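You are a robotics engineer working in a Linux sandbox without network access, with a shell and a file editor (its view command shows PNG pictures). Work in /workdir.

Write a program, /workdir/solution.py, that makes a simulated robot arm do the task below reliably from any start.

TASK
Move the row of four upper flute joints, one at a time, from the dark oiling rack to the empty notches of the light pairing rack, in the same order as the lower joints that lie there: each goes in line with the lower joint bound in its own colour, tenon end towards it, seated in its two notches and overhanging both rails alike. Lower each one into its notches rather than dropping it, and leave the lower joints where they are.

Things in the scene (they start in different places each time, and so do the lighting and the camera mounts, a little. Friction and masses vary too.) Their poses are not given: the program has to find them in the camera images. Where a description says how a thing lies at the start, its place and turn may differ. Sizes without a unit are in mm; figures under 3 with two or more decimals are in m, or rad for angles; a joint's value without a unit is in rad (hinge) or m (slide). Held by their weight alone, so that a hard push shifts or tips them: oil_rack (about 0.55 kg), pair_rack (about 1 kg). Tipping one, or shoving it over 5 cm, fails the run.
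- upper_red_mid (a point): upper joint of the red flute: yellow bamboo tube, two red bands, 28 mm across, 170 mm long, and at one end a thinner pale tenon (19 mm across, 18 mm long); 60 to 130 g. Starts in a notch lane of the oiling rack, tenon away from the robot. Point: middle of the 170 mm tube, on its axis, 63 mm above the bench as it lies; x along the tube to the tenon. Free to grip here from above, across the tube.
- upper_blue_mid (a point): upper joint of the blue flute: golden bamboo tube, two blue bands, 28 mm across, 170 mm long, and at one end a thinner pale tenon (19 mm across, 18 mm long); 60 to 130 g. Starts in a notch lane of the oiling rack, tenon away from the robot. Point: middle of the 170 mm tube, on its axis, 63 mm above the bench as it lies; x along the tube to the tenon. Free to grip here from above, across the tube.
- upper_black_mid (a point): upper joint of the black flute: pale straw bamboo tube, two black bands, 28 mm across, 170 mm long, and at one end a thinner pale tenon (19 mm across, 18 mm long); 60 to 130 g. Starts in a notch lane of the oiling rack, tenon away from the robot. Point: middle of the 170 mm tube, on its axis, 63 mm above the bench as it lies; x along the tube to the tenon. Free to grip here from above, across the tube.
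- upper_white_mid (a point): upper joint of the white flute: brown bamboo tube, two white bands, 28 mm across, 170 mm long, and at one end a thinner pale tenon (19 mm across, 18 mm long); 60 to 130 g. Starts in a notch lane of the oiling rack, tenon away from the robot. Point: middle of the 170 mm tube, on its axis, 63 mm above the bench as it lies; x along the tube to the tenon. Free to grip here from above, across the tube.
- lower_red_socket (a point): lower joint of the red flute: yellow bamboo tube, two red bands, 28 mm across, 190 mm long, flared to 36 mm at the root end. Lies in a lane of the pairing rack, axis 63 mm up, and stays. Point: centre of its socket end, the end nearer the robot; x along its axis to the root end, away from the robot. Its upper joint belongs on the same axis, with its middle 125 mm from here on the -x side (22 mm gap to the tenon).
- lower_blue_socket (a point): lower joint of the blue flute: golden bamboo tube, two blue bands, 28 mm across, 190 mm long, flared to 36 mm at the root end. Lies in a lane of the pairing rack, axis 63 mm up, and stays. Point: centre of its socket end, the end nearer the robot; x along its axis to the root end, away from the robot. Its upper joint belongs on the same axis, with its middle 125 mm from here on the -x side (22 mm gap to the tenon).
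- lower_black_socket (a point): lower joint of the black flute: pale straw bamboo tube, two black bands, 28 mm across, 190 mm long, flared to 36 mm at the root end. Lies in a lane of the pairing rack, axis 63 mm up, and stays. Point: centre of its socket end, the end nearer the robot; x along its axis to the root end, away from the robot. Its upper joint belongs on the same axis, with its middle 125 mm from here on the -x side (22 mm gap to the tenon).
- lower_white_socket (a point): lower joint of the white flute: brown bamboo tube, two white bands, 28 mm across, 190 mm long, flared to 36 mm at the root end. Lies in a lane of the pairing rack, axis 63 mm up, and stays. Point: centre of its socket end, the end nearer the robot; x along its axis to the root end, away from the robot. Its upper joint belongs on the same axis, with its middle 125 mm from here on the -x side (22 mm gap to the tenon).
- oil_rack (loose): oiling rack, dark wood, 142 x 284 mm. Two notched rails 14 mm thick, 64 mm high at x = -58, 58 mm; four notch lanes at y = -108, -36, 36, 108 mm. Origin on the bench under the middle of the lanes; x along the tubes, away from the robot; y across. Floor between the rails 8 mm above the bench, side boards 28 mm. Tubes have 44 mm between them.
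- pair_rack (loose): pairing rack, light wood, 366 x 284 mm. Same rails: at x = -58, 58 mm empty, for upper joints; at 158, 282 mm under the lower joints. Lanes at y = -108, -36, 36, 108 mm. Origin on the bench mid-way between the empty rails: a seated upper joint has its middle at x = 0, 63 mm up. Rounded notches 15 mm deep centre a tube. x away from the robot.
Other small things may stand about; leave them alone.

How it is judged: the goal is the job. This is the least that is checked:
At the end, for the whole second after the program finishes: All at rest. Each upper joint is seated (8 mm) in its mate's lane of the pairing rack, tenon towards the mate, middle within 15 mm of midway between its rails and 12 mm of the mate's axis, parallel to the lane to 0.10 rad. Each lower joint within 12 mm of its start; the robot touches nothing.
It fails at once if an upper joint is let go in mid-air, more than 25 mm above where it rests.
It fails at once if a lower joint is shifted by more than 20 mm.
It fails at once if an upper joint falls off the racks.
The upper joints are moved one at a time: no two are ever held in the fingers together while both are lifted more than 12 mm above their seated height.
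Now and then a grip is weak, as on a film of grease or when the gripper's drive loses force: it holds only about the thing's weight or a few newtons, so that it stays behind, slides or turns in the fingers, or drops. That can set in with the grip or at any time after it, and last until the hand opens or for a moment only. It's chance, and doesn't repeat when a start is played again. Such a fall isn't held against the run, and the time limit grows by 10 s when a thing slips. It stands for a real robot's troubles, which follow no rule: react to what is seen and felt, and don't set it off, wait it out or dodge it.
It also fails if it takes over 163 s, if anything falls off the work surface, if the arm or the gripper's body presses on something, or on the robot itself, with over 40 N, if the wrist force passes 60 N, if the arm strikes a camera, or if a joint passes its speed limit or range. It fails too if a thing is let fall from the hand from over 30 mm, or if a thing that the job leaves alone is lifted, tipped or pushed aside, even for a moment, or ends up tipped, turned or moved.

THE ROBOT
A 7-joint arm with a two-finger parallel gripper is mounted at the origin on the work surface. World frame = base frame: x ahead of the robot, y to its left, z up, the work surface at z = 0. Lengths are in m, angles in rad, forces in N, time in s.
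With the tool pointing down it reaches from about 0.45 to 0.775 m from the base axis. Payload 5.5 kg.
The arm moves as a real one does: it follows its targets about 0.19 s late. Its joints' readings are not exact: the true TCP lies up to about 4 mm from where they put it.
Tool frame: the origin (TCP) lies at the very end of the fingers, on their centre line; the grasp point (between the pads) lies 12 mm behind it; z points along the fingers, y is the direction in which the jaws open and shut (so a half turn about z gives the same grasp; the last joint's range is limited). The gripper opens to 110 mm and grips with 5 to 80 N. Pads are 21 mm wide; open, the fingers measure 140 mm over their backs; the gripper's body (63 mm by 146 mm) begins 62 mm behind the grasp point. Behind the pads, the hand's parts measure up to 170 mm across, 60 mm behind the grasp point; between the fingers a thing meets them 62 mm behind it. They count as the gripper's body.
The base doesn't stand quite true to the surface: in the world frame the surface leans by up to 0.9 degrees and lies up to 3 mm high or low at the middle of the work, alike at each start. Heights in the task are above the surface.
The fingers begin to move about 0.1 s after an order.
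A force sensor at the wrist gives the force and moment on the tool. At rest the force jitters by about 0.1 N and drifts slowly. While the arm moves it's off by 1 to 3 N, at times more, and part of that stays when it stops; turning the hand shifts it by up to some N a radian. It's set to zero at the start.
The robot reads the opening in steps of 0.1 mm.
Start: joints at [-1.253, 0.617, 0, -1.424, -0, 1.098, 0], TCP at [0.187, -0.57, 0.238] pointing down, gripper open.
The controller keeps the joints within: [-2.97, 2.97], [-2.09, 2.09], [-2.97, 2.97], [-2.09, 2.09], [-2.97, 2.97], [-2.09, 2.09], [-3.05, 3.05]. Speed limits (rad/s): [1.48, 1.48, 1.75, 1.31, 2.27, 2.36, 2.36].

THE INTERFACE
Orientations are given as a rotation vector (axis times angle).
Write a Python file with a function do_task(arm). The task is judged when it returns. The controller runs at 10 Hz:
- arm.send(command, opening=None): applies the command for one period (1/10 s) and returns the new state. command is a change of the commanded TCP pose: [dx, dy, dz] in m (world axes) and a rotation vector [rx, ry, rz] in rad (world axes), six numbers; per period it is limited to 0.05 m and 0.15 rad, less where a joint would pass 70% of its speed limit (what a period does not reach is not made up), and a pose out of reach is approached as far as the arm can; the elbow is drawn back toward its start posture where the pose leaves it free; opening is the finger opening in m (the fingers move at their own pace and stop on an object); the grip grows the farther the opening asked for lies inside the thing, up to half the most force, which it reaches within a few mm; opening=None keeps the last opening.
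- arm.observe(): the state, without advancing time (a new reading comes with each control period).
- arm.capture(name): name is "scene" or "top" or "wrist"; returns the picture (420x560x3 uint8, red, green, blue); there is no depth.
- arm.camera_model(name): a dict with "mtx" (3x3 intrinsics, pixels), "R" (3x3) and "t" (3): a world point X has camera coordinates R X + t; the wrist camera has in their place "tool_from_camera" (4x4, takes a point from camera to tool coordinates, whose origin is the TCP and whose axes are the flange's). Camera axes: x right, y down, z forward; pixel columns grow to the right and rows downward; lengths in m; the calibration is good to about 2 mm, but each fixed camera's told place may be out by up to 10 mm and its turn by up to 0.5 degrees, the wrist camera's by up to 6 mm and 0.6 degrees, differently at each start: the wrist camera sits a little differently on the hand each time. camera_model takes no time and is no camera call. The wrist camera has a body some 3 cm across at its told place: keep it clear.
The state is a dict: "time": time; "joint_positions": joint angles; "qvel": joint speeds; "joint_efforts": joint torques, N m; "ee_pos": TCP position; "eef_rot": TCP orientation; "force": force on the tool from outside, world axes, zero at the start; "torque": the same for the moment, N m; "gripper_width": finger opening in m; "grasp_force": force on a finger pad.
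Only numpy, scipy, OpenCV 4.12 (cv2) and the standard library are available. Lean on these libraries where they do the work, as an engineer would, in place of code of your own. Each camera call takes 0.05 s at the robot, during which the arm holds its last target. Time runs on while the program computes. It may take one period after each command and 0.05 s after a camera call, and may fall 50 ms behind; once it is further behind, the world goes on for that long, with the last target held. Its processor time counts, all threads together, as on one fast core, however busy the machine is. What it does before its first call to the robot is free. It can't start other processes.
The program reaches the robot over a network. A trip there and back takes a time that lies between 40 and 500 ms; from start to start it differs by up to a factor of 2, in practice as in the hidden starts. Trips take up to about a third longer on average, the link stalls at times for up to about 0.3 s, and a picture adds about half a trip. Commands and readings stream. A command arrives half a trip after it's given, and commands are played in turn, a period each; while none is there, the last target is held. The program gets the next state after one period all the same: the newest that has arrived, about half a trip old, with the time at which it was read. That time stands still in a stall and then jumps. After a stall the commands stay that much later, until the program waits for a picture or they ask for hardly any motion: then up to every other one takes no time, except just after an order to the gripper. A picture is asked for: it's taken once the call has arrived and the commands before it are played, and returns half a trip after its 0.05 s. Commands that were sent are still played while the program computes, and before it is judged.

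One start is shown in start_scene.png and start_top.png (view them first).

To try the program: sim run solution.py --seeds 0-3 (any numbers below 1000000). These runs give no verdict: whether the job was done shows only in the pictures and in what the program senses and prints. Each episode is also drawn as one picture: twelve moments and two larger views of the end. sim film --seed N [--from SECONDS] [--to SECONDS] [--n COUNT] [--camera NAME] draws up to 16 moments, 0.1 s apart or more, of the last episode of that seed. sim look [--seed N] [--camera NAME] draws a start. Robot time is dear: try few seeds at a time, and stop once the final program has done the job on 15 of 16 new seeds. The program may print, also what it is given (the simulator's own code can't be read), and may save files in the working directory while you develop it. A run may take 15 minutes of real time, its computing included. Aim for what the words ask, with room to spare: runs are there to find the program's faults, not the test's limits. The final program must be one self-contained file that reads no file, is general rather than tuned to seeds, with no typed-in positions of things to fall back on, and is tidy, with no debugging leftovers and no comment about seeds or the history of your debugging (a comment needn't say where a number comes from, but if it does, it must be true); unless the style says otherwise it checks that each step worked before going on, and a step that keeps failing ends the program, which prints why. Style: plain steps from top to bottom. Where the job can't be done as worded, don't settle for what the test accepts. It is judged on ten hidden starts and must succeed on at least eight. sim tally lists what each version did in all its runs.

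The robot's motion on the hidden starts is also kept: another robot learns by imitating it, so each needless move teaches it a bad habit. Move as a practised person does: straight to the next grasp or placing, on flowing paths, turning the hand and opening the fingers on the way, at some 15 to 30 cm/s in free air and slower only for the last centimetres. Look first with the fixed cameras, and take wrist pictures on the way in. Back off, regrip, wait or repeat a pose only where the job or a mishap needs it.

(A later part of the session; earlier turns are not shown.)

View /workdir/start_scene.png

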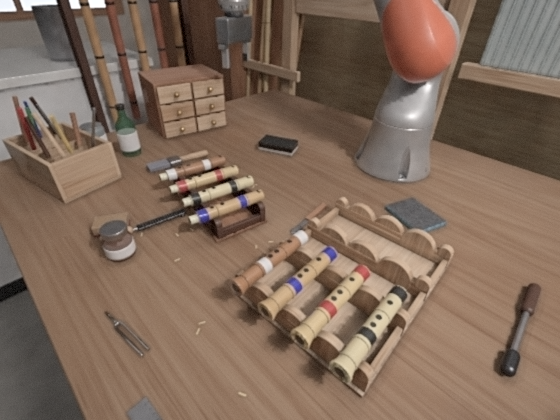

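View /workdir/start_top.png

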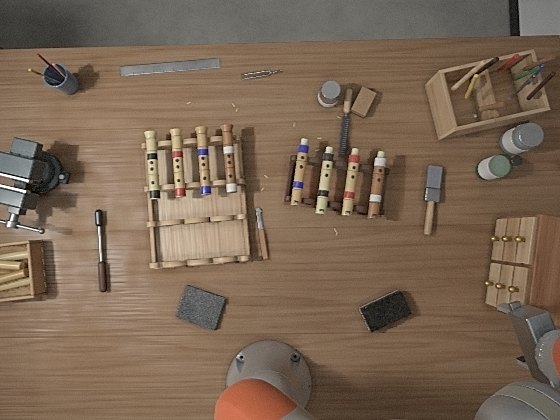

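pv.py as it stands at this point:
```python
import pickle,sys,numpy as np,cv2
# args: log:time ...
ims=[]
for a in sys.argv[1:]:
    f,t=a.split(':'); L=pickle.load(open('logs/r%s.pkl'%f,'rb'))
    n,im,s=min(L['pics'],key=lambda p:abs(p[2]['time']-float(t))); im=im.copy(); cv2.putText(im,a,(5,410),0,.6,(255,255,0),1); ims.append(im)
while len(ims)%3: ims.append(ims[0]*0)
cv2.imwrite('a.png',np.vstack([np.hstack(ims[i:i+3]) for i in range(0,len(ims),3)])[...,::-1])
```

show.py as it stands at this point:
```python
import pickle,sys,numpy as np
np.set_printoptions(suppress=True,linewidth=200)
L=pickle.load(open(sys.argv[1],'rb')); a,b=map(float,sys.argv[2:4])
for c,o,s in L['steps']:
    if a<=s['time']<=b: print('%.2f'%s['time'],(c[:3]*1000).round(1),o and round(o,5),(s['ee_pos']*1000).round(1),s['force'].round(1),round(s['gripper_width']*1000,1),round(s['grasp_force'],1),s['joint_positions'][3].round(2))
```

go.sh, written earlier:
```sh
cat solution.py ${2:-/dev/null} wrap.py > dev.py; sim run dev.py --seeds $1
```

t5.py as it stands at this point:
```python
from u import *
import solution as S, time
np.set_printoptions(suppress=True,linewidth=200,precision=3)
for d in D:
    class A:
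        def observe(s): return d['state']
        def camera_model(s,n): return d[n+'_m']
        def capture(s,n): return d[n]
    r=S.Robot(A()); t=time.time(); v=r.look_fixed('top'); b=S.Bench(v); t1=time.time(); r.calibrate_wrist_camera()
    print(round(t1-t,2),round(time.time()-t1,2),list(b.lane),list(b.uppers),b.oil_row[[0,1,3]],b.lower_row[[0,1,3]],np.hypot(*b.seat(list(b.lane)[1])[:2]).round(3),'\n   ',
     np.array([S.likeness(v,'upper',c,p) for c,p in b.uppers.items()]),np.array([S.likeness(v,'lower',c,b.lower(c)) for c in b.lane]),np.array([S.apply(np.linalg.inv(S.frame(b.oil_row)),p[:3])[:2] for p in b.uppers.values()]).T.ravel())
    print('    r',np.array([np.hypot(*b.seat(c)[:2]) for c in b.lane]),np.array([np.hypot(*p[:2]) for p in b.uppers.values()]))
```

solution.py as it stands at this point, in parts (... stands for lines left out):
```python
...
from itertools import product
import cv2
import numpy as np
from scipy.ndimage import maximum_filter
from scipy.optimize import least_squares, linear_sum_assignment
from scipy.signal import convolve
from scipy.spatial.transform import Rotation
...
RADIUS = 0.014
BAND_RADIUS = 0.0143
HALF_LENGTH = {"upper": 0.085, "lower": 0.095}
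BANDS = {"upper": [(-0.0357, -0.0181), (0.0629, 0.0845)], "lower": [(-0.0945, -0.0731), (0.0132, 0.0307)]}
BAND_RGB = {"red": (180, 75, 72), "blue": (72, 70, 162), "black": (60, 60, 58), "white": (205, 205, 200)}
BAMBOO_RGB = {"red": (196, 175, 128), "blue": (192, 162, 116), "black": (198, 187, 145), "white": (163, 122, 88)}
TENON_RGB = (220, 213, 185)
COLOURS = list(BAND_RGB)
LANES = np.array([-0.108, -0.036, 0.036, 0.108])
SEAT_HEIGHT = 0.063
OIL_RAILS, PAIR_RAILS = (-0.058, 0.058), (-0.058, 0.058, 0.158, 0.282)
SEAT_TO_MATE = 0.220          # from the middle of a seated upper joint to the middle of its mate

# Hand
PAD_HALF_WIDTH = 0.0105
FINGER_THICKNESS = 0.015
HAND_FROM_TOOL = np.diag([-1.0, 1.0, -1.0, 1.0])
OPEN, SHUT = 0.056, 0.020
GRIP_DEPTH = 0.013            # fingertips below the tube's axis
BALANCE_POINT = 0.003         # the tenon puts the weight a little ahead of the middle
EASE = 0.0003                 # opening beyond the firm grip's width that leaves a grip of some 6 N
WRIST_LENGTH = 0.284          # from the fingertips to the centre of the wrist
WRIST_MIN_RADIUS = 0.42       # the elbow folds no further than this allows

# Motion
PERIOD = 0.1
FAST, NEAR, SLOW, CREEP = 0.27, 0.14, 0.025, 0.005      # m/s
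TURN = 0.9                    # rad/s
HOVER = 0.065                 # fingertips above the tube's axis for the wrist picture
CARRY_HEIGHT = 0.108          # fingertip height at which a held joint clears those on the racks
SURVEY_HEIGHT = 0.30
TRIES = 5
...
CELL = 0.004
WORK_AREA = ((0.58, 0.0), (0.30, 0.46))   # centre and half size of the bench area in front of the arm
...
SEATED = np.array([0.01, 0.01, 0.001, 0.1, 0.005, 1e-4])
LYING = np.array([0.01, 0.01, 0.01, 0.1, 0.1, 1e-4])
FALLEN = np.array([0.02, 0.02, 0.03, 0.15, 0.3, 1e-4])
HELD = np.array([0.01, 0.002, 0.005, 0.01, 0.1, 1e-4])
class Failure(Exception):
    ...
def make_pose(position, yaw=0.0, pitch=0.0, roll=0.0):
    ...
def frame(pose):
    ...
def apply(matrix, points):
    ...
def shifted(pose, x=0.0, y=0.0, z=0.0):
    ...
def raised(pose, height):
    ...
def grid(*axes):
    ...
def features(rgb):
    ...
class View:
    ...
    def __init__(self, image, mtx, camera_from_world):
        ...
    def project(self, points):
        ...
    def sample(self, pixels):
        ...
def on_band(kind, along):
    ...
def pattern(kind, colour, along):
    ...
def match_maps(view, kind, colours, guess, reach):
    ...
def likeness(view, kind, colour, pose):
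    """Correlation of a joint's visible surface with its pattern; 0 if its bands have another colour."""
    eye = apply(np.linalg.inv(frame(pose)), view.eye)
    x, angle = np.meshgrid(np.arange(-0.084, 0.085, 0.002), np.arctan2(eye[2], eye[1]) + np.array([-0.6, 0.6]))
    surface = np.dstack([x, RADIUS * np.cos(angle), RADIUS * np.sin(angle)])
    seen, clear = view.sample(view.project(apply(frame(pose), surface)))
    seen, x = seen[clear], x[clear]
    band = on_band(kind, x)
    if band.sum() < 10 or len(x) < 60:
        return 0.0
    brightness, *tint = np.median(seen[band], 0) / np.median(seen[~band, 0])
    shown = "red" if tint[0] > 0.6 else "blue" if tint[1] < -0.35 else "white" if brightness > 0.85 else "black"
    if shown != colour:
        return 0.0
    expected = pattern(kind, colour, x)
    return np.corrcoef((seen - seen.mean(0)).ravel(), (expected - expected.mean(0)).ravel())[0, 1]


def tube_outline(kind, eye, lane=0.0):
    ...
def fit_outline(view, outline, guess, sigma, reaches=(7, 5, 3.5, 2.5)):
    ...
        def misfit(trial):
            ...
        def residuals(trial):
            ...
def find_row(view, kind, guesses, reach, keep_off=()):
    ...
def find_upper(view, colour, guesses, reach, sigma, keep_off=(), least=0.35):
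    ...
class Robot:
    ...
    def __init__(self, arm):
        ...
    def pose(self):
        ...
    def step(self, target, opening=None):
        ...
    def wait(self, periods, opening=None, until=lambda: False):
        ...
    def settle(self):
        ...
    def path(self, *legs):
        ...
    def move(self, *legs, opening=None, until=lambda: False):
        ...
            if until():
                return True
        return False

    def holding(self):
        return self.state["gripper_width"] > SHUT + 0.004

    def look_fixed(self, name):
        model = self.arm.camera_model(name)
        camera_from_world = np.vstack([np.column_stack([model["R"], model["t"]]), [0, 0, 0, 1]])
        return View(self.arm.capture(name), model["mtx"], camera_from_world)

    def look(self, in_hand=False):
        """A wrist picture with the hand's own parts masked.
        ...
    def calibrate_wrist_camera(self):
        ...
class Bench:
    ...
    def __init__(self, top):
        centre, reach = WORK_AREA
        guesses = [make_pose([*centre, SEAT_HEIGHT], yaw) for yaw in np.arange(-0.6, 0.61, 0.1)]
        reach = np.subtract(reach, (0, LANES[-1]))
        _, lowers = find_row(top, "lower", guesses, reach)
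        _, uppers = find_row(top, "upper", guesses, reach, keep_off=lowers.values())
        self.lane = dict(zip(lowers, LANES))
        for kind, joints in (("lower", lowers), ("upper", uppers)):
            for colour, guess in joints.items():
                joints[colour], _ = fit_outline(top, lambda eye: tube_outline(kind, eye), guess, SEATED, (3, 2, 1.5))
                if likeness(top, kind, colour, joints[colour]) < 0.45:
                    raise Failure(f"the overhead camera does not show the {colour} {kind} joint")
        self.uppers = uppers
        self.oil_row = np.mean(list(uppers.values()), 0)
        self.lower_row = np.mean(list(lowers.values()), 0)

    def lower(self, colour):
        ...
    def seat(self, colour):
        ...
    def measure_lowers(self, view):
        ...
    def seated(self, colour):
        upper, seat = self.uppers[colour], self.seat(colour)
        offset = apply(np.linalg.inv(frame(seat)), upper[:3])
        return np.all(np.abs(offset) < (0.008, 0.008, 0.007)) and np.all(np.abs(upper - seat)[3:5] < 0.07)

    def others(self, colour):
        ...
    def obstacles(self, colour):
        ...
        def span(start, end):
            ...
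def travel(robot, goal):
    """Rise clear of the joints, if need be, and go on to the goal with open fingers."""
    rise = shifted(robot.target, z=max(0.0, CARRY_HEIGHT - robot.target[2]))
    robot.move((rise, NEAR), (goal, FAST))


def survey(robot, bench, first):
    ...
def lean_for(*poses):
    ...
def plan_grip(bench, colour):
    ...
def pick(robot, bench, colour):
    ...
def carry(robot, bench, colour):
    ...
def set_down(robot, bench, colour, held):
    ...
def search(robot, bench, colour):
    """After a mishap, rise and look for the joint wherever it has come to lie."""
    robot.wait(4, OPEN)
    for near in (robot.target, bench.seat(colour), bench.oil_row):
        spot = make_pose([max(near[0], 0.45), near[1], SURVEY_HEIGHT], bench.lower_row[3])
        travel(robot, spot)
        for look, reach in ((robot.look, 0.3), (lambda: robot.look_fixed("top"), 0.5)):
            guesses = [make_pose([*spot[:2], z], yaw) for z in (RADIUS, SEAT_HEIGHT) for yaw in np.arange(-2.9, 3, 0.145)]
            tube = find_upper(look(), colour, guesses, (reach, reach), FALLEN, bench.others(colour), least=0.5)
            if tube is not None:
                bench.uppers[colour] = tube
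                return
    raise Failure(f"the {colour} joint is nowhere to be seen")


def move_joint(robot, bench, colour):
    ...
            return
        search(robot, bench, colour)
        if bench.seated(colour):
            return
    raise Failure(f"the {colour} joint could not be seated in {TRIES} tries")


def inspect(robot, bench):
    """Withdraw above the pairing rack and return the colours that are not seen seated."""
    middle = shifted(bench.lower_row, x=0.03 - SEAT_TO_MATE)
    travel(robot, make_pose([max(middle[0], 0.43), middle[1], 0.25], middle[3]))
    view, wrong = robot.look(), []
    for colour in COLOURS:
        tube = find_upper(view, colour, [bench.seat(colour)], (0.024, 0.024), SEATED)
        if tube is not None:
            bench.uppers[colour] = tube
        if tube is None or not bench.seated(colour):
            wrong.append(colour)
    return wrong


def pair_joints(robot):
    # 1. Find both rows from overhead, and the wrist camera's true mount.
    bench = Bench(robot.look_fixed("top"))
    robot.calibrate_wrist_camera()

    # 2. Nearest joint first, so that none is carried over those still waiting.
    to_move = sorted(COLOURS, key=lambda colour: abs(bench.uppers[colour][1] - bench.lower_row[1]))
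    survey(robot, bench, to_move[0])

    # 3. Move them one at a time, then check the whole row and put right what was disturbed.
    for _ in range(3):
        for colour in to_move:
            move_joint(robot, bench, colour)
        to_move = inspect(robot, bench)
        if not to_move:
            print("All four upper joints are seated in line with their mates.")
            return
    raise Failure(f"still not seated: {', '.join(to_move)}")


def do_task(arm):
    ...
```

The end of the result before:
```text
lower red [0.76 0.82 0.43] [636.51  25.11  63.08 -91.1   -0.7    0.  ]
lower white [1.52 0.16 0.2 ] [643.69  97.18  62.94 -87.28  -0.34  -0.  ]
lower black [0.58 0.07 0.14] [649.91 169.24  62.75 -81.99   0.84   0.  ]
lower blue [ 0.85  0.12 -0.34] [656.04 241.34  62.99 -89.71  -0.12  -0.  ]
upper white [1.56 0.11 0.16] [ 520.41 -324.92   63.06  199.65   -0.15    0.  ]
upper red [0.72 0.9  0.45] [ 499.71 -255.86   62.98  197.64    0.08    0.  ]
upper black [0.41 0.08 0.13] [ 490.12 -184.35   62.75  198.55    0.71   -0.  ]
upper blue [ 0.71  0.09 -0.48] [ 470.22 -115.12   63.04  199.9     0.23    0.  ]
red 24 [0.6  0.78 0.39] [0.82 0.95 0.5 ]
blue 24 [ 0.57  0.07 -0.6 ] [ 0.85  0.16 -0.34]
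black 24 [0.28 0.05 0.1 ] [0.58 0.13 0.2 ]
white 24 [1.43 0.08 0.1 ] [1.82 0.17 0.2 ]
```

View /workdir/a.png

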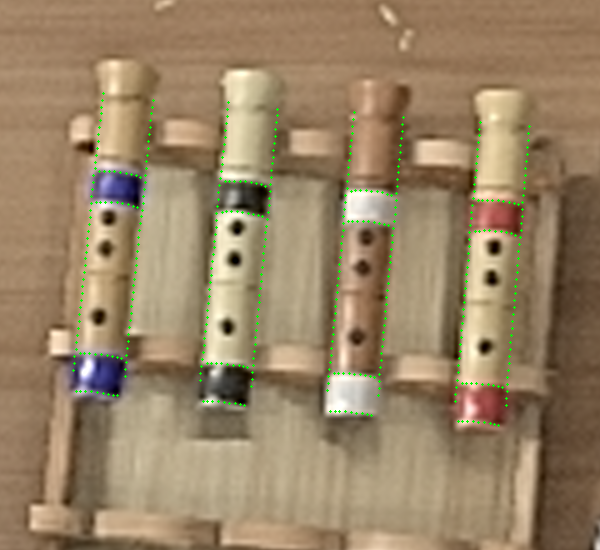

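```bash
cd /workdir; python - <<'E'
s=open('solution.py').read()
def rep(a,b):
    global s
    assert s.count(a)==1,a
    s=s.replace(a,b)
rep('tint[0] > 0.6 else "blue" if tint[1] < -0.35 else "white" if brightness > 0.85','tint[0] > 0.45 else "blue" if tint[1] < -0.15 else "white" if brightness > 1')
rep("joints[colour]) < 0.45","joints[colour]) < 0.35")
rep('''OPEN, SHUT = 0.056, 0.020
''','''OPEN, FIRM, LIGHT = 0.056, 0.020, 0.02765     # openings; on a tube FIRM grips with 40 N, LIGHT with 6 N
''')
rep('''EASE = 0.0003                 # opening beyond the firm grip's width that leaves a grip of some 6 N
''','')
s=s.replace("SHUT","FIRM")
rep("np.all(np.abs(offset) < (0.008, 0.008, 0.007)) and np.all(np.abs(upper - seat)[3:5] < 0.07)","np.all(np.abs(offset) < (0.008, 0.007, 0.008)) and np.all(np.abs(upper - seat)[3:5] < (0.05, 0.15))")
a=s.index("def pick("); b=s.index("def inspect")
s=s[:a]+'''def approach(robot, bench, colour):
    """Go to just above where the joint is thought to lie and measure it. False if it is not there."""
    tube = bench.uppers[colour]
    hover = make_pose(tube[:3], tube[3], lean_for(tube, bench.seat(colour)))
    travel(robot, shifted(hover, x=BALANCE_POINT, z=max(tube[2], SEAT_HEIGHT) + HOVER - tube[2]))
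    tube = find_upper(robot.look(), colour, [tube], (0.024, 0.024), LYING)
    if tube is not None:
        bench.uppers[colour] = tube
    return tube is not None


def grasp(robot, grip, opening, gently):
    """Reach down and close the fingers. True if they hold something firmly."""
    free = robot.state["force"][2]
    legs = [(shifted(grip, z=0.04), NEAR), (grip, NEAR)]
    if gently:
        legs[1:] = [(shifted(grip, z=0.022), NEAR), (shifted(grip, z=0.01), SLOW), (grip, CREEP)]
    if robot.move(*legs, opening=opening, until=lambda: robot.state["force"][2] - free > 7):
        robot.step(shifted(robot.target, z=0.02))
        return False
    robot.settle()
    return robot.wait(12, FIRM, until=robot.gripping)


def carry(robot, bench, colour):
    """Lift the joint and take it over its notches. Returns its pose in the hand, or None if the grip failed."""
    tube, seat, grip = bench.uppers[colour], bench.seat(colour), robot.target
    level = np.linalg.inv(frame(make_pose(grip[:3], grip[3])))
    expected = make_pose(apply(level, tube[:3]) * [1, 0, 1], 0, tube[4] if abs(tube[4]) > 0.1 else 0)
    height = CARRY_HEIGHT + seat[2] - SEAT_HEIGHT + 0.12 * abs(expected[4])
    above = make_pose([*shifted(seat, x=-expected[0])[:2], height], seat[3], grip[4])
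    for target in robot.path((shifted(grip, z=max(height - grip[2], 0.03)), NEAR), (above, FAST)):
        robot.step(target)
        if not robot.gripping() and target[2] < grip[2] + 0.02:
            robot.step(grip, LIGHT)           # it has hardly left its place: put it back
            robot.settle()
            return None
        if not robot.holding():
            return None

    view = robot.look(in_hand=True)
    if not robot.holding():
        return None
    turned = [make_pose([expected[0], 0, z], 0, pitch) for z in (0.004, 0.014) for pitch in np.arange(-0.75, 0.8, 0.125)]
    held = find_upper(view, colour, [expected], (0.012, 0.0), HELD)
    if held is None:
        held = find_upper(view, colour, turned, (0.024, 0.0), HELD)
    if held is None:
        return expected
    if -0.004 < held[2] - expected[2] < 0.008 and abs(held[4] - expected[4]) < 0.1:
        held[2:] = expected[2:]               # no more than the picture's own error
    return held


def set_down(robot, bench, colour, held):
    """Lower the joint until the notches bear it, and let go. True if it is then seen seated.

    The grip is eased just before touching, so that the tube can level itself and slide in the
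    pads rather than load the stiff arm.
    """
    seat = bench.seat(colour)
    along = -held[0] / np.cos(held[4])
    goal = make_pose(shifted(seat, x=along)[:3] - [0, 0, shifted(held, x=along)[2]], seat[3], robot.target[4])
    free = robot.state["force"][2]
    clearance = 0.007 + 0.06 * abs(np.tan(held[4]))
    for target in robot.path((raised(goal, clearance), NEAR), (raised(goal, -0.001), SLOW)):
        robot.step(target, LIGHT if target[2] < goal[2] + clearance + 0.001 else None)
    for _ in range(3):
        if robot.wait(4, until=lambda: robot.state["force"][2] - free > 2.5 or not robot.holding()):
            break
        robot.step(raised(robot.target, -0.003))
    robot.release()
    tube = find_upper(robot.look(), colour, [seat], (0.02, 0.02), LYING)
    bench.uppers[colour] = seat if tube is None else tube
    return tube is not None and bench.seated(colour)


def search(robot, bench, colour):
    """After a mishap, rise and look for the joint wherever it has come to lie."""
    for near in (robot.target, bench.seat(colour), bench.oil_row):
        spot = make_pose([max(near[0], 0.45), near[1], SURVEY_HEIGHT], bench.lower_row[3])
        travel(robot, spot)
        for look, heights, reach in ((robot.look, (RADIUS, SEAT_HEIGHT), 0.26), (robot.look_overhead, (0.04,), 0.45)):
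            guesses = [make_pose([*spot[:2], z], yaw) for z in heights for yaw in np.arange(-2.9, 3, 0.145)]
            tube = find_upper(look(), colour, guesses, (reach, reach), FALLEN, bench.others(colour), least=0.5)
            if tube is not None:
                bench.uppers[colour] = tube
                return
    raise Failure(f"the {colour} joint is nowhere to be seen")


def move_joint(robot, bench, colour):
    """Bring one joint to its seat, trying again from wherever a mishap leaves it."""
    for _ in range(TRIES):
        if not approach(robot, bench, colour):
            print(f"The {colour} joint is not where it was expected.")
            search(robot, bench, colour)
            continue
        if bench.seated(colour):
            return
        plan = plan_grip(bench, colour)
        if plan is None:
            raise Failure(f"the {colour} joint lies where the fingers have no room")
        grip, opening = plan
        if not grasp(robot, grip, opening, gently=grip[2] < 0.035 or opening < OPEN):
            print(f"The {colour} joint was not gripped firmly.")
            robot.release(opening)
            continue
        held = carry(robot, bench, colour)
        if held is None:
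            print(f"The grip on the {colour} joint failed.")
            robot.release(opening)
            if np.linalg.norm((robot.target - grip)[:2]) > 0.06:
                search(robot, bench, colour)
            continue
        if set_down(robot, bench, colour, held):
            return
        print(f"The {colour} joint is not seated.")
    raise Failure(f"the {colour} joint could not be seated in {TRIES} tries")


'''+s[b:]
rep('''    def look_fixed(self, name):
        model = self.arm.camera_model(name)''','''    def gripping(self):
        return self.holding() and self.state["grasp_force"] > 20

    def release(self, opening=OPEN):
        if not self.wait(12, opening, until=lambda: self.state["gripper_width"] > 2 * RADIUS + 0.004):
            raise Failure("the fingers do not open")

    def look_overhead(self):
        model = self.arm.camera_model("top")''')
rep("self.arm.capture(name)",'self.arm.capture("top")')
rep('robot.look_fixed("top")','robot.look_overhead()')
rep("robot.move((rise, NEAR), (goal, FAST))","robot.move((rise, NEAR), (goal, FAST))")
rep("TRIES = 5","TRIES = 6")
open('solution.py','w').write(s)
E
sed -i "s/look_fixed('top')/look_overhead()/" t5.py; python t5.py | tail -3; sh go.sh 5-10 | grep -v ' at \[.*like 0.[89]'
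```

```text
0.75 0.02 ['red', 'white', 'black', 'blue'] ['white', 'red', 'black', 'blue'] [ 0.495 -0.22   0.199] [ 0.647  0.133 -0.088] 0.44 
    [0.817 0.787 0.829 0.848] [0.649 0.597 0.602 0.679] [ 0.004 -0.003  0.002 -0.004 -0.108 -0.036  0.036  0.108]
    r [0.42  0.44  0.47  0.508] [0.614 0.561 0.524 0.484]
seed 5: ran (43.78 s, 0.94 s of it while the program computed)
  peaks (forces smoothed over 0.04 s; joint_speed as a share of its limit): {'wrist_N': 13.69, 'joint_speed': 0.45}
  printed:
    lowers True [ 713.5 -175.2   64.1   51.9   -3.4    2.5] [ 4.5 -3.1  1.3  6.5 -4.3  2.5]
    27.6 black at [-3. -0. 15. -3. 26.] off [ 0.1 -0.   1.7] [-3. 26.] like 0.76 sup 0.87 cpu 0.03
    38.5 white at [ -3.   0.  11.   1. -42.] off [ 0.2  0.1 -2.2] [  1. -42.] like 0.77 sup 0.85 cpu 0.02
    42.3 red at [488. -78.  64.  51.  -3.] off [-0.2  0.6  0.1] [-1.  1.] like 0.76 sup 0.97 cpu 0.03
    All four upper joints are seated in line with their mates.
    logs/r23058.pkl
seed 6: ran (46.56 s, 0.91 s of it while the program computed)
  peaks (forces smoothed over 0.04 s; joint_speed as a share of its limit): {'wrist_N': 16.04, 'joint_speed': 0.58}
  printed:
    lowers True [732.4 176.9  69.1 -40.7  -4.6   3.6] [ 3.5 -1.9  6.1 -9.5 -4.3  3.6]
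    7.4 black at [472. -85.  63. -28.  24.] off [-0.9  2.5  0. ] [-13.  25.] like 0.76 sup 0.92 cpu 0.03
    17.3 white at [ 472. -158.   66.  -30.  -42.] off [-0.8  2.3  2.3] [ -6. -41.] like 0.77 sup 0.82 cpu 0.04
    21.3 white at [ -3.   0.  11.   2. -28.] off [ 0.   0.  -2.3] [  2. -28.] like 0.79 sup 0.65 cpu 0.03
    23.2 white at [508.  78.  70. -36.  17.] off [-0.3  0.2  2.8] [ 5. 21.] like 0.77 sup 0.78 cpu 0.04
    35.8 red at [ 465. -302.   62.  -29.  -23.] off [-2.3  2.2 -1. ] [ -4. -23.] like 0.74 sup 0.87 cpu 0.03
    45.1 black at [516. 294.  69. -42.  -3.] off [-0.8  0.7  0.2] [-2.  1.] like 0.75 sup 0.86 cpu 0.02
    All four upper joints are seated in line with their mates.
    logs/r46392.pkl
seed 7: ran (46.03 s, 0.79 s of it while the program computed)
  peaks (forces smoothed over 0.04 s; joint_speed as a share of its limit): {'wrist_N': 14.16, 'joint_speed': 0.41}
  printed:
    lowers True [ 676.8 -183.7   64.7   79.8   -3.     1.6] [ 1.4 -2.9  1.7  1.2 -3.   1.6]
    19.5 white at [-3.  1. 13. -8. -4.] off [ 0.   1.  -0.1] [-8. -4.] like 0.76 sup 0.85 cpu 0.03
    28.8 red at [ -3.   0.  11.   1. -25.] off [ 0.4  0.  -1.5] [  1. -25.] like 0.68 sup 0.90 cpu 0.03
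    31.2 red at [ 460. -236.   60.   85.  -24.] off [ 0.1  0.9 -3.8] [  6. -21.] like 0.76 sup 0.89 cpu 0.04
    40.0 black at [ -4.  -0.  25.  -3. 117.] off [-0.5 -0.4 12. ] [ -3. 117.] like 0.48 sup 0.73 cpu 0.03
    42.2 black at [ 467. -308.   61.   80.   18.] off [ 1.1  1.  -2.5] [ 1. 21.] like 0.55 sup 0.91 cpu 0.04
    44.6 white at [447. -94.  64.  79.  -2.] off [-2.1 -0.1  0.2] [-1.  1.] like 0.76 sup 0.77 cpu 0.02
    All four upper joints are seated in line with their mates.
    logs/r27379.pkl
seed 8: ran (43.56 s, 0.89 s of it while the program computed)
  peaks (forces smoothed over 0.04 s; joint_speed as a share of its limit): {'wrist_N': 13.93, 'joint_speed': 0.49}
  printed:
    lowers True [626.2 185.8  67.2 -29.1  -5.5   8.5] [-2.7  0.4  4.2  2.2 -5.2  8.5]
    19.3 black at [-3.  0. 13. -1.  7.] off [0.3 0.1 0.2] [-1.  7.] like 0.79 sup 0.85 cpu 0.03
    All four upper joints are seated in line with their mates.
    logs/r56935.pkl
seed 9: ran (49.22 s, 0.91 s of it while the program computed)
  peaks (forces smoothed over 0.04 s; joint_speed as a share of its limit): {'wrist_N': 13.52, 'joint_speed': 0.4}
  printed:
    lowers True [ 688.1 -133.2   65.2  102.7   -9.6    1. ] [-6.4 -6.7  2.2  4.4 -9.3  1. ]
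    10.8 red at [ -3.   0.  12.  -1. -34.] off [-0.2  0.  -0.5] [ -1. -34.] like 0.70 sup 0.85 cpu 0.03
    12.8 red at [ 473. -190.   59.  105.  -58.] off [ 0.4  1.2 -3.7] [  3. -49.] like 0.77 sup 0.89 cpu 0.04
    The grip on the black joint failed.
    24.5 black at [ -3.   0.  13.  -3. -10.] off [-0.1  0.3 -0.1] [ -3. -10.] like 0.63 sup 0.91 cpu 0.03
    26.5 black at [ 481. -263.   60.  104.  -19.] off [ 0.2  0.6 -3. ] [ 2. -9.] like 0.76 sup 0.87 cpu 0.06
    34.3 white at [ -4.   0.  11.   1. -38.] off [-0.5  0.1 -1.8] [  1. -38.] like 0.72 sup 0.83 cpu 0.03
    36.1 white at [ 466. -119.   59.  109.  -96.] off [ 0.9  0.6 -3.9] [  6. -86.] like 0.79 sup 0.84 cpu 0.02
    All four upper joints are seated in line with their mates.
    logs/r11338.pkl
seed 10: ran (43.71 s, 0.89 s of it while the program computed)
  peaks (forces smoothed over 0.04 s; joint_speed as a share of its limit): {'wrist_N': 13.49, 'joint_speed': 0.38}
  printed:
    lowers True [ 600.6 -288.    62.   -76.8   -1.1    8.8] [ 2.5 -4.4 -0.7  8.3 -1.8  8.8]
    10.0 blue at [ -3.   0.  10.  -4. -31.] off [ 0.3  0.3 -2.5] [ -4. -31.] like 0.78 sup 0.94 cpu 0.02
    12.2 blue at [ 379. -306.   55.  -79.  -73.] off [ 0.7  0.9 -6.5] [ -3. -72.] like 0.78 sup 0.84 cpu 0.03
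    19.3 white at [ -3.   1.  11.  -6. -40.] off [ 0.2  0.7 -2.1] [ -6. -40.] like 0.71 sup 0.83 cpu 0.03
    21.3 white at [ 373. -378.   59.  -70.  -50.] off [ 0.2  0.3 -2.3] [  6. -49.] like 0.78 sup 0.83 cpu 0.02
    28.6 red at [-3.  0.  6. -2. 35.] off [-0.5  0.2 -7.3] [-2. 35.] like 0.68 sup 0.90 cpu 0.03
    30.8 red at [ 384. -234.   61.  -79.  -11.] off [-0.1  0.8 -1.6] [ -2. -10.] like 0.72 sup 0.89 cpu 0.02
    38.0 black at [-3.  0. 12. -5. -2.] off [ 0.3  0.5 -0.6] [-5. -2.] like 0.52 sup 0.96 cpu 0.02
    40.0 black at [ 390. -163.   60.  -76.  -19.] off [ 0.2  0.9 -2.5] [  0. -18.] like 0.70 sup 0.94 cpu 0.04
    42.2 red at [ 384. -235.   62.  -78.   -2.] off [-0.1 -0.  -0.2] [-1. -1.] like 0.77 sup 0.95 cpu 0.03
    42.2 black at [ 389. -163.   63.  -74.    0.] off [-0.8  0.2 -0. ] [3. 1.] like 0.67 sup 0.90 cpu 0.02
    All four upper joints are seated in line with their mates.
    logs/r49229.pkl
seed 5 drawn, picture: /workdir/pics/film_28_5.png
seed 6 drawn, picture: /workdir/pics/film_28_6.png
seed 7 drawn, picture: /workdir/pics/film_28_7.png
seed 8 drawn, picture: /workdir/pics/film_28_8.png
seed 9 drawn, picture: /workdir/pics/film_28_9.png
seed 10 drawn, picture: /workdir/pics/film_28_10.png
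6 run
```

```bash
cd /workdir; python pv.py 27379:40.0 27379:42.2 27379:44.6 49229:28.6 49229:19.3 49229:42.2; python show.py logs/r27379.pkl 40 42.3; python show.py logs/r49229.pkl 25.5 31 | awk 'NR%2';  python show.py logs/r11338.pkl 16.5 21 | awk 'NR%1==0'
```

View /workdir/a.png

```text
40.06 [ 0.   0.  -1.1] None [ 469.2 -306.5  108.8] [-1.4 -0.2 -0.6] 27.3 40.0 -1.63
40.16 [ 0.   0.  -4.2] None [ 469.1 -307.9  108.8] [-1.4  0.7 -1. ] 27.3 40.0 -1.63
40.26 [ 0.1  0.  -8.5] None [ 469.1 -308.4  108.4] [-1.4  0.7 -0.4] 27.3 40.0 -1.63
40.36 [  0.1   0.  -11.7] None [ 469.2 -308.6  106.7] [-1.6  0.  -0.2] 27.3 40.0 -1.63
40.46 [  0.1   0.  -12.2] None [ 469.2 -308.7  102.2] [-2.3 -0.1 -0.1] 27.3 40.0 -1.63
40.55 [  0.1   0.  -10.2] None [ 469.3 -308.8   95.2] [-1.1  0.7 -0.5] 27.3 40.0 -1.63
40.65 [ 0.1  0.  -7. ] 0.02765 [ 469.5 -308.8   85.2] [-2.6  0.6 -0.9] 27.3 40.0 -1.63
40.76 [ 0.   0.  -4.1] 0.02765 [ 469.5 -308.7   73.5] [-1.5 -0.1 -2. ] 27.3 40.0 -1.63
40.86 [ 0.   0.  -2.6] 0.02765 [ 469.6 -308.7   64.1] [-0.9  0.6 -2.4] 27.8 9.2 -1.63
40.96 [ 0.   0.  -2.3] 0.02765 [ 469.6 -308.6   56.9] [-0.9  0.7 -1.9] 27.8 6.5 -1.63
41.06 [ 0.   0.  -2.3] 0.02765 [ 469.6 -308.6   51.9] [-1.4  0.2 -1.6] 27.8 6.5 -1.63
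41.16 [ 0.   0.  -2.1] 0.02765 [ 469.6 -308.6   48.4] [-1.4  0.2 -1. ] 27.8 6.5 -1.63
41.26 [ 0.   0.  -1.5] 0.02765 [ 469.6 -308.2   45.8] [-3.3  8.1 12.9] 27.8 6.9 -1.63
41.35 [ 0.   0.  -0.8] 0.02765 [ 469.8 -308.2   43.7] [-2.8  8.5 11.8] 27.8 6.8 -1.63
41.45 [ 0.   0.  -0.2] 0.02765 [ 469.8 -308.2   41.7] [-2.2  8.5 11.5] 27.8 6.8 -1.63
41.56 [0. 0. 0.] None [ 469.8 -308.1   40. ] [-2.7  8.4 11.6] 27.8 6.8 -1.63
41.66 [0. 0. 0.] 0.056 [ 469.8 -308.2   39.1] [-2.5  8.8 11.6] 27.8 6.8 -1.63
41.76 [0. 0. 0.] 0.056 [ 469.8 -308.2   38.7] [-2.   8.5 11.4] 27.8 6.8 -1.63
41.86 [0. 0. 0.] 0.056 [ 469.7 -308.5   38.4] [-1.4  0.2 -0.3] 42.1 0.0 -1.63
41.95 [0. 0. 0.] None [ 469.7 -308.7   38.3] [-1.5  0.4 -0.1] 54.0 0.0 -1.63
42.30 [0.  0.  1.1] None [ 469.7 -308.7   38.2] [-1.5  0.4 -0.2] 56.0 0.0 -1.63
25.57 [ 0.  0. -1.] 0.056 [509.  95.  71.] [ 0.7 -1.7 -0.7] 56.0 0.0 -1.78
25.77 [0. 0. 0.] None [508.8  95.   58.4] [ 0.4 -1.5 -0.5] 56.0 0.0 -1.77
25.96 [0. 0. 0.] 0.02 [508.8  95.   55.3] [ 0.5 -1.4 -0.1] 56.0 0.0 -1.77
26.17 [0. 0. 0.] 0.02 [508.8  95.   54.7] [ 0.5 -1.4 -0.6] 27.3 40.0 -1.77
26.27 [0.  0.  4.6] None [508.8  95.   54.7] [ 0.5 -1.3 -0.5] 27.3 40.0 -1.77
26.57 [-0.2 -0.4 12.4] None [508.8  95.   55.5] [ 1.  -1.5 -1.4] 27.3 40.0 -1.77
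26.77 [ -3.7 -10.    8.3] None [508.7  95.   63.1] [ 0.7 -1.7 -1.1] 27.3 40.0 -1.78
26.97 [ -8.6 -23.4   0.9] None [508.2  93.1  82.5] [ 0.2 -0.5 -0.8] 27.3 40.0 -1.78
27.15 [ -9.2 -25.    0. ] None [503.2  78.8  98.9] [0.9 0.2 1.1] 27.3 40.0 -1.8
27.36 [ -9.2 -25.    0. ] None [489.2  39.3 105.9] [ 1.8 -0.9 -1.5] 27.3 40.0 -1.86
27.57 [ -9.2 -25.    0. ] None [470.9 -11.  107. ] [ 0.3 -1.6  0.5] 27.3 40.0 -1.92
27.77 [ -9.2 -25.    0. ] None [452.7 -60.7 107.1] [-0.4 -1.7 -0.1] 27.8 7.1 -1.96
27.96 [ -8.5 -22.9   0. ] None [ 435.  -108.6  107.1] [-0.1 -2.  -1.3] 27.3 40.0 -1.98
28.17 [-3.1 -8.3  0. ] None [ 415.8 -160.5  107.1] [ 0.2 -2.2  1.2] 27.3 40.0 -1.99
28.70 [ 0. -0. -1.] None [ 387.8 -233.6  107.1] [ 0.2 -1.5 -1.3] 27.3 40.0 -1.97
28.89 [ 0.1 -0.  -8.2] None [ 387.1 -235.2  106.7] [ 0.5 -1.1 -0.5] 27.3 40.0 -1.97
29.10 [ 0.1 -0.  -9.8] None [ 387.2 -235.5  100.3] [ 0.7 -1.4 -0.9] 27.3 40.0 -1.97
29.29 [ 0. -0. -4.] 0.02765 [ 387.4 -235.6   85.1] [-0.5 -0.8 -1.2] 27.3 40.0 -1.97
29.49 [ 0.  0. -2.] 0.02765 [ 387.5 -235.5   69.7] [ 1.2 -0.6 -1.1] 27.8 6.6 -1.97
29.69 [ 0.   0.  -0.7] 0.02765 [ 387.5 -235.5   61.4] [ 0.  -1.1 -1.5] 27.8 6.5 -1.97
29.90 [0. 0. 0.] None [ 387.5 -235.5   57.3] [ 0.  -0.   0.4] 27.8 6.5 -1.97
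30.10 [0. 0. 0.] None [ 387.5 -235.4   55.9] [-0.1  0.1  0.7] 27.8 6.6 -1.97
30.29 [0. 0. 0.] 0.056 [ 387.5 -235.4   55.7] [-0.   0.8  2.8] 27.8 6.7 -1.97
30.50 [0. 0. 0.] 0.056 [ 387.5 -235.5   55.7] [ 0.4 -1.3  0.3] 42.1 0.0 -1.97
30.95 [0.  0.  1.1] None [ 387.5 -235.5   55.7] [ 0.4 -1.2  0.1] 56.0 0.0 -1.97
16.50 [ -0.1  -0.  -11.2] 0.056 [530.1 211.9 104.4] [-1.1  1.4  0. ] 56.0 0.0 -1.6
16.60 [ 0.   0.  -8.1] 0.056 [529.5 211.8  93.6] [-0.6  1.7 -0.3] 56.0 0.0 -1.6
16.70 [ 0.   0.  -4.1] 0.056 [529.1 211.8  82.3] [-0.7  1.7 -1. ] 56.0 0.0 -1.61
16.81 [ 0.  0. -1.] 0.056 [528.8 211.8  71.5] [-0.6  1.4 -0.8] 56.0 0.0 -1.61
16.89 [0. 0. 0.] None [528.7 211.7  64.8] [-0.8  1.  -0.6] 56.0 0.0 -1.61
17.00 [0. 0. 0.] None [528.6 211.7  59.1] [-1.5  1.2 -1.4] 56.0 0.0 -1.61
17.10 [0. 0. 0.] None [528.6 211.7  56.5] [-1.   1.5 -0.6] 56.0 0.0 -1.61
17.21 [0. 0. 0.] 0.02 [528.6 211.7  55.4] [-1.2  1.6 -0.3] 56.0 0.0 -1.61
17.29 [0. 0. 0.] 0.02 [528.6 211.7  55.1] [-0.9  1.4 -0.4] 56.0 0.0 -1.61
17.40 [0. 0. 0.] 0.02 [528.6 211.7  54.9] [-1.   1.5 -0.2] 46.9 0.0 -1.61
17.51 [0. 0. 0.] 0.02 [528.6 211.7  54.8] [-0.8  1.3 -0.6] 27.3 40.0 -1.61
17.60 [0.  0.  1.1] None [528.6 211.7  54.8] [-0.9  1.1  0.1] 27.3 40.0 -1.61
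17.71 [0.  0.  4.6] None [528.6 211.7  54.8] [-0.8  0.9 -0. ] 27.8 7.1 -1.61
17.80 [ 0.   0.  -5.7] 0.02765 [528.6 211.7  55.1] [-0.9  1.1 -0.5] 27.9 2.1 -1.61
17.91 [0. 0. 0.] None [528.6 211.7  56.8] [-1.3  1.  -0.1] 27.9 2.0 -1.61
18.00 [0. 0. 0.] 0.056 [528.8 211.7  57.4] [-0.5 -0.6  3.7] 27.8 6.6 -1.61
18.10 [0. 0. 0.] 0.056 [528.9 211.6  56.5] [-2.2 -1.4 12.6] 27.8 6.5 -1.61
18.20 [0. 0. 0.] 0.056 [528.8 211.7  55.5] [-1.5  1.8 -0.4] 36.9 0.0 -1.61
18.31 [0.  0.  1.1] None [528.6 211.7  55. ] [-1.1  1.7 -0. ] 54.0 0.0 -1.61
18.40 [0.  0.  4.4] None [528.6 211.7  54.9] [-1.   1.5 -0.2] 55.8 0.0 -1.61
18.50 [0.  0.  8.8] None [528.6 211.7  55.1] [-1.1  1.7 -0.5] 56.0 0.0 -1.61
18.59 [ 0.   0.  12.1] None [528.6 211.7  56.4] [-0.7  1.9 -0.6] 56.0 0.0 -1.61
18.70 [ 0.   0.  14.2] None [528.6 211.7  60.7] [-0.5  1.4 -1.1] 56.0 0.0 -1.61
18.80 [ 0.   0.  15.1] None [528.6 211.7  68.2] [-1.1  1.1 -0.9] 56.0 0.0 -1.61
18.91 [ 0.   0.  12.8] None [528.7 211.7  79.8] [-1.   2.9 -0.5] 56.0 0.0 -1.61
19.01 [0.  0.  7.4] None [528.8 211.8  92.9] [-2.   1.9 -0.2] 56.0 0.0 -1.61
19.10 [0.  0.  2.1] None [528.8 211.8 105.4] [-1.3  1.8  0.2] 56.0 0.0 -1.6
19.20 [0. 0. 0.] None [528.9 211.8 117.4] [-2.2  1.1  1. ] 56.0 0.0 -1.6
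19.30 [0. 0. 0.] None [528.8 211.8 125.6] [-0.7  1.7  1.3] 56.0 0.0 -1.6
19.40 [0. 0. 0.] None [528.8 211.8 129.9] [-1.1  1.5  0.5] 56.0 0.0 -1.6
19.77 [-0.  -0.  -1.1] 0.056 [528.6 211.7 132.8] [-1.   1.5 -0. ] 56.0 0.0 -1.6
19.87 [-0.  -0.  -4.3] 0.056 [528.6 211.7 132.8] [-1.1  1.5  0.1] 56.0 0.0 -1.6
19.97 [-0.  -0.1 -8.6] 0.056 [528.6 211.7 132.5] [-1.2  1.6  0.3] 56.0 0.0 -1.6
20.07 [ -0.   -0.1 -11.8] 0.056 [528.7 211.8 130.7] [-0.8  1.6  0.2] 56.0 0.0 -1.6
20.18 [ -0.   -0.1 -12.9] 0.056 [528.7 211.7 125.6] [-0.3  2.   0.8] 56.0 0.0 -1.6
20.27 [ -0.   -0.  -12.9] 0.056 [528.8 211.7 117.5] [-0.8  1.7  0.3] 56.0 0.0 -1.6
20.37 [ -0.   -0.  -11.8] 0.056 [528.8 211.6 107.9] [-1.7  2.2 -0. ] 56.0 0.0 -1.6
20.47 [ 0.   0.  -8.6] 0.056 [528.8 211.5  96.4] [0.5 1.4 0.8] 56.0 0.0 -1.61
20.57 [ 0.   0.  -4.3] 0.056 [528.7 211.5  83.5] [-1.   2.3 -0.3] 56.0 0.0 -1.61
20.67 [ 0.   0.  -1.1] 0.056 [528.7 211.5  73.6] [-0.7  1.5  0.2] 56.0 0.0 -1.61
20.77 [0. 0. 0.] None [528.6 211.4  65. ] [-0.9  0.9 -1.1] 56.0 0.0 -1.61
20.86 [0. 0. 0.] None [528.6 211.4  60. ] [-0.9  1.9 -0.6] 56.0 0.0 -1.61
20.86 [0. 0. 0.] None [528.6 211.4  60. ] [-0.9  1.9 -0.6] 56.0 0.0 -1.61
```

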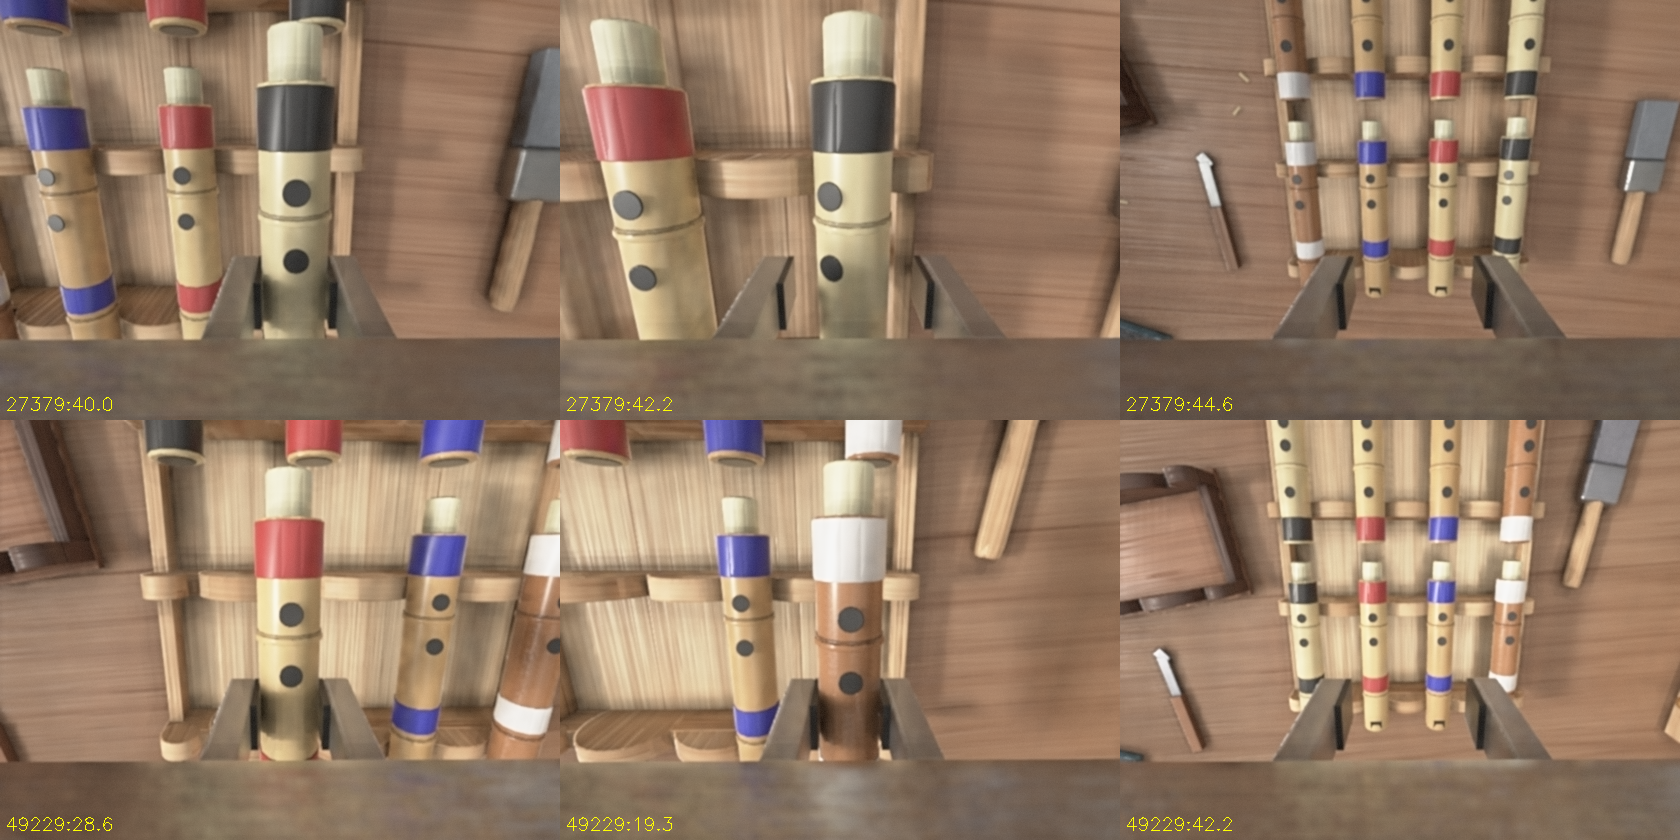

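```bash
cd /workdir; python - <<'E'
s=open('solution.py').read()
def rep(a,b):
    global s
    assert s.count(a)==1,a
    s=s.replace(a,b)
rep('''    if -0.004 < held[2] - expected[2] < 0.008 and abs(held[4] - expected[4]) < 0.1:
        held[2:] = expected[2:]               # no more than the picture's own error
    return held
''','''    if held[2] > expected[2] - 0.004 and abs(held[4] - expected[4]) < 0.1:
        held[2:] = expected[2:]               # no more than the picture's own error
    held[2] = min(held[2], expected[2])       # a tube only ever slides down
    return held
''')
open('solution.py','w').write(s)
E
cat > drop.py <<'E'

_carry = carry; _n = [0]
def carry(robot, bench, colour):
    _n[0] += 1
    rng = np.random.default_rng(int(bench.lower_row[0] * 1e7) + _n[0])
    if _n[0] not in (2, 5): return _carry(robot, bench, colour)
    start = robot.target.copy(); total = np.linalg.norm((bench.seat(colour) - start)[:2]); at = rng.uniform(.1, .85) * total
    step = robot.step
    def bad(target, opening=None):
        step(target, 0.02805 if np.linalg.norm((target - start)[:2]) > at and opening is None and robot.state['grasp_force'] > 1 else (FIRM if np.linalg.norm((target - start)[:2]) > at + .12 and opening is None else opening))
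    robot.step = bad; print('DROP', colour, round(at, 3), round(total, 3))
    try: return _carry(robot, bench, colour)
    finally: robot.step = step
E
sh go.sh 11-12 drop.py
```

```text
seed 11: ran (61.79 s, 2.05 s of it while the program computed)
  peaks (forces smoothed over 0.04 s; joint_speed as a share of its limit): {'wrist_N': 12.58, 'joint_speed': 0.45}
  printed:
    lowers False [646.5 133.2  62.9 -87.5  -0.1   0. ] [0. 0. 0. 0. 0. 0.]
    lowers True [658.6 129.6  67.6 -86.6  -5.6   3.2] [12.  -3.6  4.7  1.  -5.5  3.2]
    8.4 blue at [ 481. -118.   63.  198.   -5.] off [-1.6  0.7 -0.4] [-2. -5.] like 0.92 sup 0.92 cpu 0.01
    The grip on the blue joint failed.
    12.2 blue at [ 481. -118.   64.  198.  -13.] off [ 0.5 -0.   1.3] [ 0. -8.] like 0.92 sup 0.93 cpu 0.02
    DROP blue 0.142 0.376
    The grip on the blue joint failed.
    15.9 blue at [ 481. -118.   64.  198.   -4.] off [ 0.  -0.1 -0.2] [0. 9.] like 0.92 sup 0.90 cpu 0.01
    20.1 blue at [ -3.   0.  11.  -0. -16.] off [ 0.3  0.2 -2.3] [ -0. -16.] like 0.85 sup 0.90 cpu 0.02
    21.9 blue at [449. 257.  65. -80. -46.] off [ 0.7  0.6 -1.4] [  7. -40.] like 0.90 sup 0.92 cpu 0.02
    24.9 black at [ 500. -189.   62.  195.   35.] off [-2.1 -0.7 -1.2] [-3. 35.] like 0.83 sup 0.95 cpu 0.01
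    29.2 black at [-2.  0. 13. -0. -2.] off [ 0.7  0.3 -0.4] [-0. -2.] like 0.60 sup 0.90 cpu 0.03
    31.1 black at [443. 185.  66. -85.  -8.] off [ 0.2  0.7 -1. ] [ 2. -2.] like 0.70 sup 0.86 cpu 0.07
    34.2 red at [ 510. -261.   62.  198.  -12.] off [-2.1 -1.3 -0.7] [  0. -12.] like 0.85 sup 0.91 cpu 0.02
    DROP red 0.116 0.313
    The grip on the red joint failed.
    39.8 red at [ 474. -123.   65.  199.   -9.] off [ 13.5 154.2  50.8] [3099.   -9.] like 0.94 sup 0.82 cpu 0.97
    42.7 red at [ 473. -122.   64.  200.  -28.] off [-0.2  1.2 -1. ] [  1. -19.] like 0.86 sup 0.91 cpu 0.02
    46.2 red at [-3.  0. 15. -4. 10.] off [-0.3  0.1  1.9] [-4. 10.] like 0.69 sup 0.74 cpu 0.03
    48.2 red at [431.  41.  63. -80. -33.] off [ 0.5  0.2 -3.2] [  7. -27.] like 0.78 sup 0.89 cpu 0.03
    51.0 white at [ 531. -332.   63.  197.  -29.] off [-1.8 -2.8 -0.2] [ -2. -29.] like 0.82 sup 0.90 cpu 0.03
    55.7 white at [ -2.   0.   8.   7. -69.] off [ 0.5  0.  -5. ] [  7. -69.] like 0.69 sup 0.79 cpu 0.03
    58.3 white at [436. 113.  65. -83. -52.] off [-0.1  0.6 -1.3] [  3. -47.] like 0.79 sup 0.84 cpu 0.04
    60.3 red at [431.  40.  67. -81.  -4.] off [ 1.3 -1.1  1. ] [6. 2.] like 0.94 sup 0.78 cpu 0.02
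    60.3 blue at [448. 255.  68. -81.  -4.] off [-0.5 -0.8  0.9] [6. 1.] like 0.86 sup 0.88 cpu 0.01
    60.3 black at [442. 183.  67. -81.  -4.] off [-0.  -1.   0.7] [5. 2.] like 0.81 sup 0.96 cpu 0.01
    60.3 white at [436. 112.  67. -80.  -4.] off [-0.7 -0.8  1. ] [6. 1.] like 0.89 sup 0.92 cpu 0.02
    All four upper joints are seated in line with their mates.
    logs/r10475.pkl
seed 12: ran (64.18 s, 8.95 s of it while the program computed)
  peaks (forces smoothed over 0.04 s; joint_speed as a share of its limit): {'wrist_N': 14.83, 'joint_speed': 0.39}
  printed:
    lowers True [ 595.6 -272.2   61.4  -93.1   -0.8    7.3] [  1.7 -10.   -1.4   1.5  -1.5   7.3]
    6.3 red at [523. -45.  64.  42.  -7.] off [-0.9  1.   1.3] [11. -6.] like 0.90 sup 0.96 cpu 0.02
    9.8 red at [ -2.   0.  12.  -1. -28.] off [ 0.3  0.1 -1.1] [ -1. -28.] like 0.84 sup 0.98 cpu 0.02
    11.7 red at [ 387. -144.   60.  -92.  -51.] off [ 0.3  0.5 -2.5] [  1. -51.] like 0.89 sup 0.88 cpu 0.01
    14.2 blue at [508.  26.  65.  44.   3.] off [-1.7  1.5  2. ] [8. 3.] like 0.94 sup 0.95 cpu 0.02
    DROP blue 0.213 0.343
    The grip on the blue joint failed.
    20.4 blue at [ 399. -216.   42.  -59. -418.] off [ 32.3 -81.7  27.5] [2841. -418.] like 0.88 sup 0.91 cpu 1.02
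    23.3 blue at [ 403. -218.   51.  -63. -454.] off [ 7.6 -1.4  7.1] [ -5. -36.] like 0.89 sup 0.87 cpu 0.02
    27.0 blue at [  -4.    0.   13.  -12. -425.] off [-0.5  0.4  1.4] [-12.  29.] like 0.88 sup 0.80 cpu 0.04
    30.5 blue at [ 374. -287.   61.  -95.    2.] off [ 0.4  0.4 -0.2] [-2.  3.] like 0.92 sup 0.84 cpu 0.02
    33.6 black at [518.  99.  66.  42.  17.] off [-1.9  1.8  3.1] [ 3. 17.] like 0.88 sup 0.89 cpu 0.02
    37.7 black at [-3.  0. 14. -4. 16.] off [0.1 0.2 0.9] [-4. 16.] like 0.76 sup 0.91 cpu 0.03
    39.8 black at [ 380. -216.   61.  -94.    3.] off [ 0.1  0.4 -0.9] [-1.  4.] like 0.85 sup 0.91 cpu 0.01
    42.9 white at [516. 171.  69.  43. -24.] off [-1.4  1.9  6.3] [  1. -23.] like 0.87 sup 0.81 cpu 0.03
    DROP white 0.242 0.552
    The grip on the white joint failed.
    49.0 white NOT FOUND 82
    50.5 white NOT FOUND 41
    53.6 white NOT FOUND 82
    55.1 white NOT FOUND 41
    59.5 white at [447. -98.  21. -31.  28.] off [107.  137.5   6.5] [2869.   28.] like 0.75 sup 0.63 cpu 1.07
    62.7 white at [446. -96.  17. -23. -29.] off [-0.8  2.3 -3.8] [  8. -57.] like 0.81 sup 0.78 cpu 0.03
    Stopped: the white joint lies where the fingers have no room.
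    logs/r30621.pkl
seed 11 drawn, picture: /workdir/pics/film_30_11.png
seed 12 drawn, picture: /workdir/pics/film_30_12.png
2 run
```

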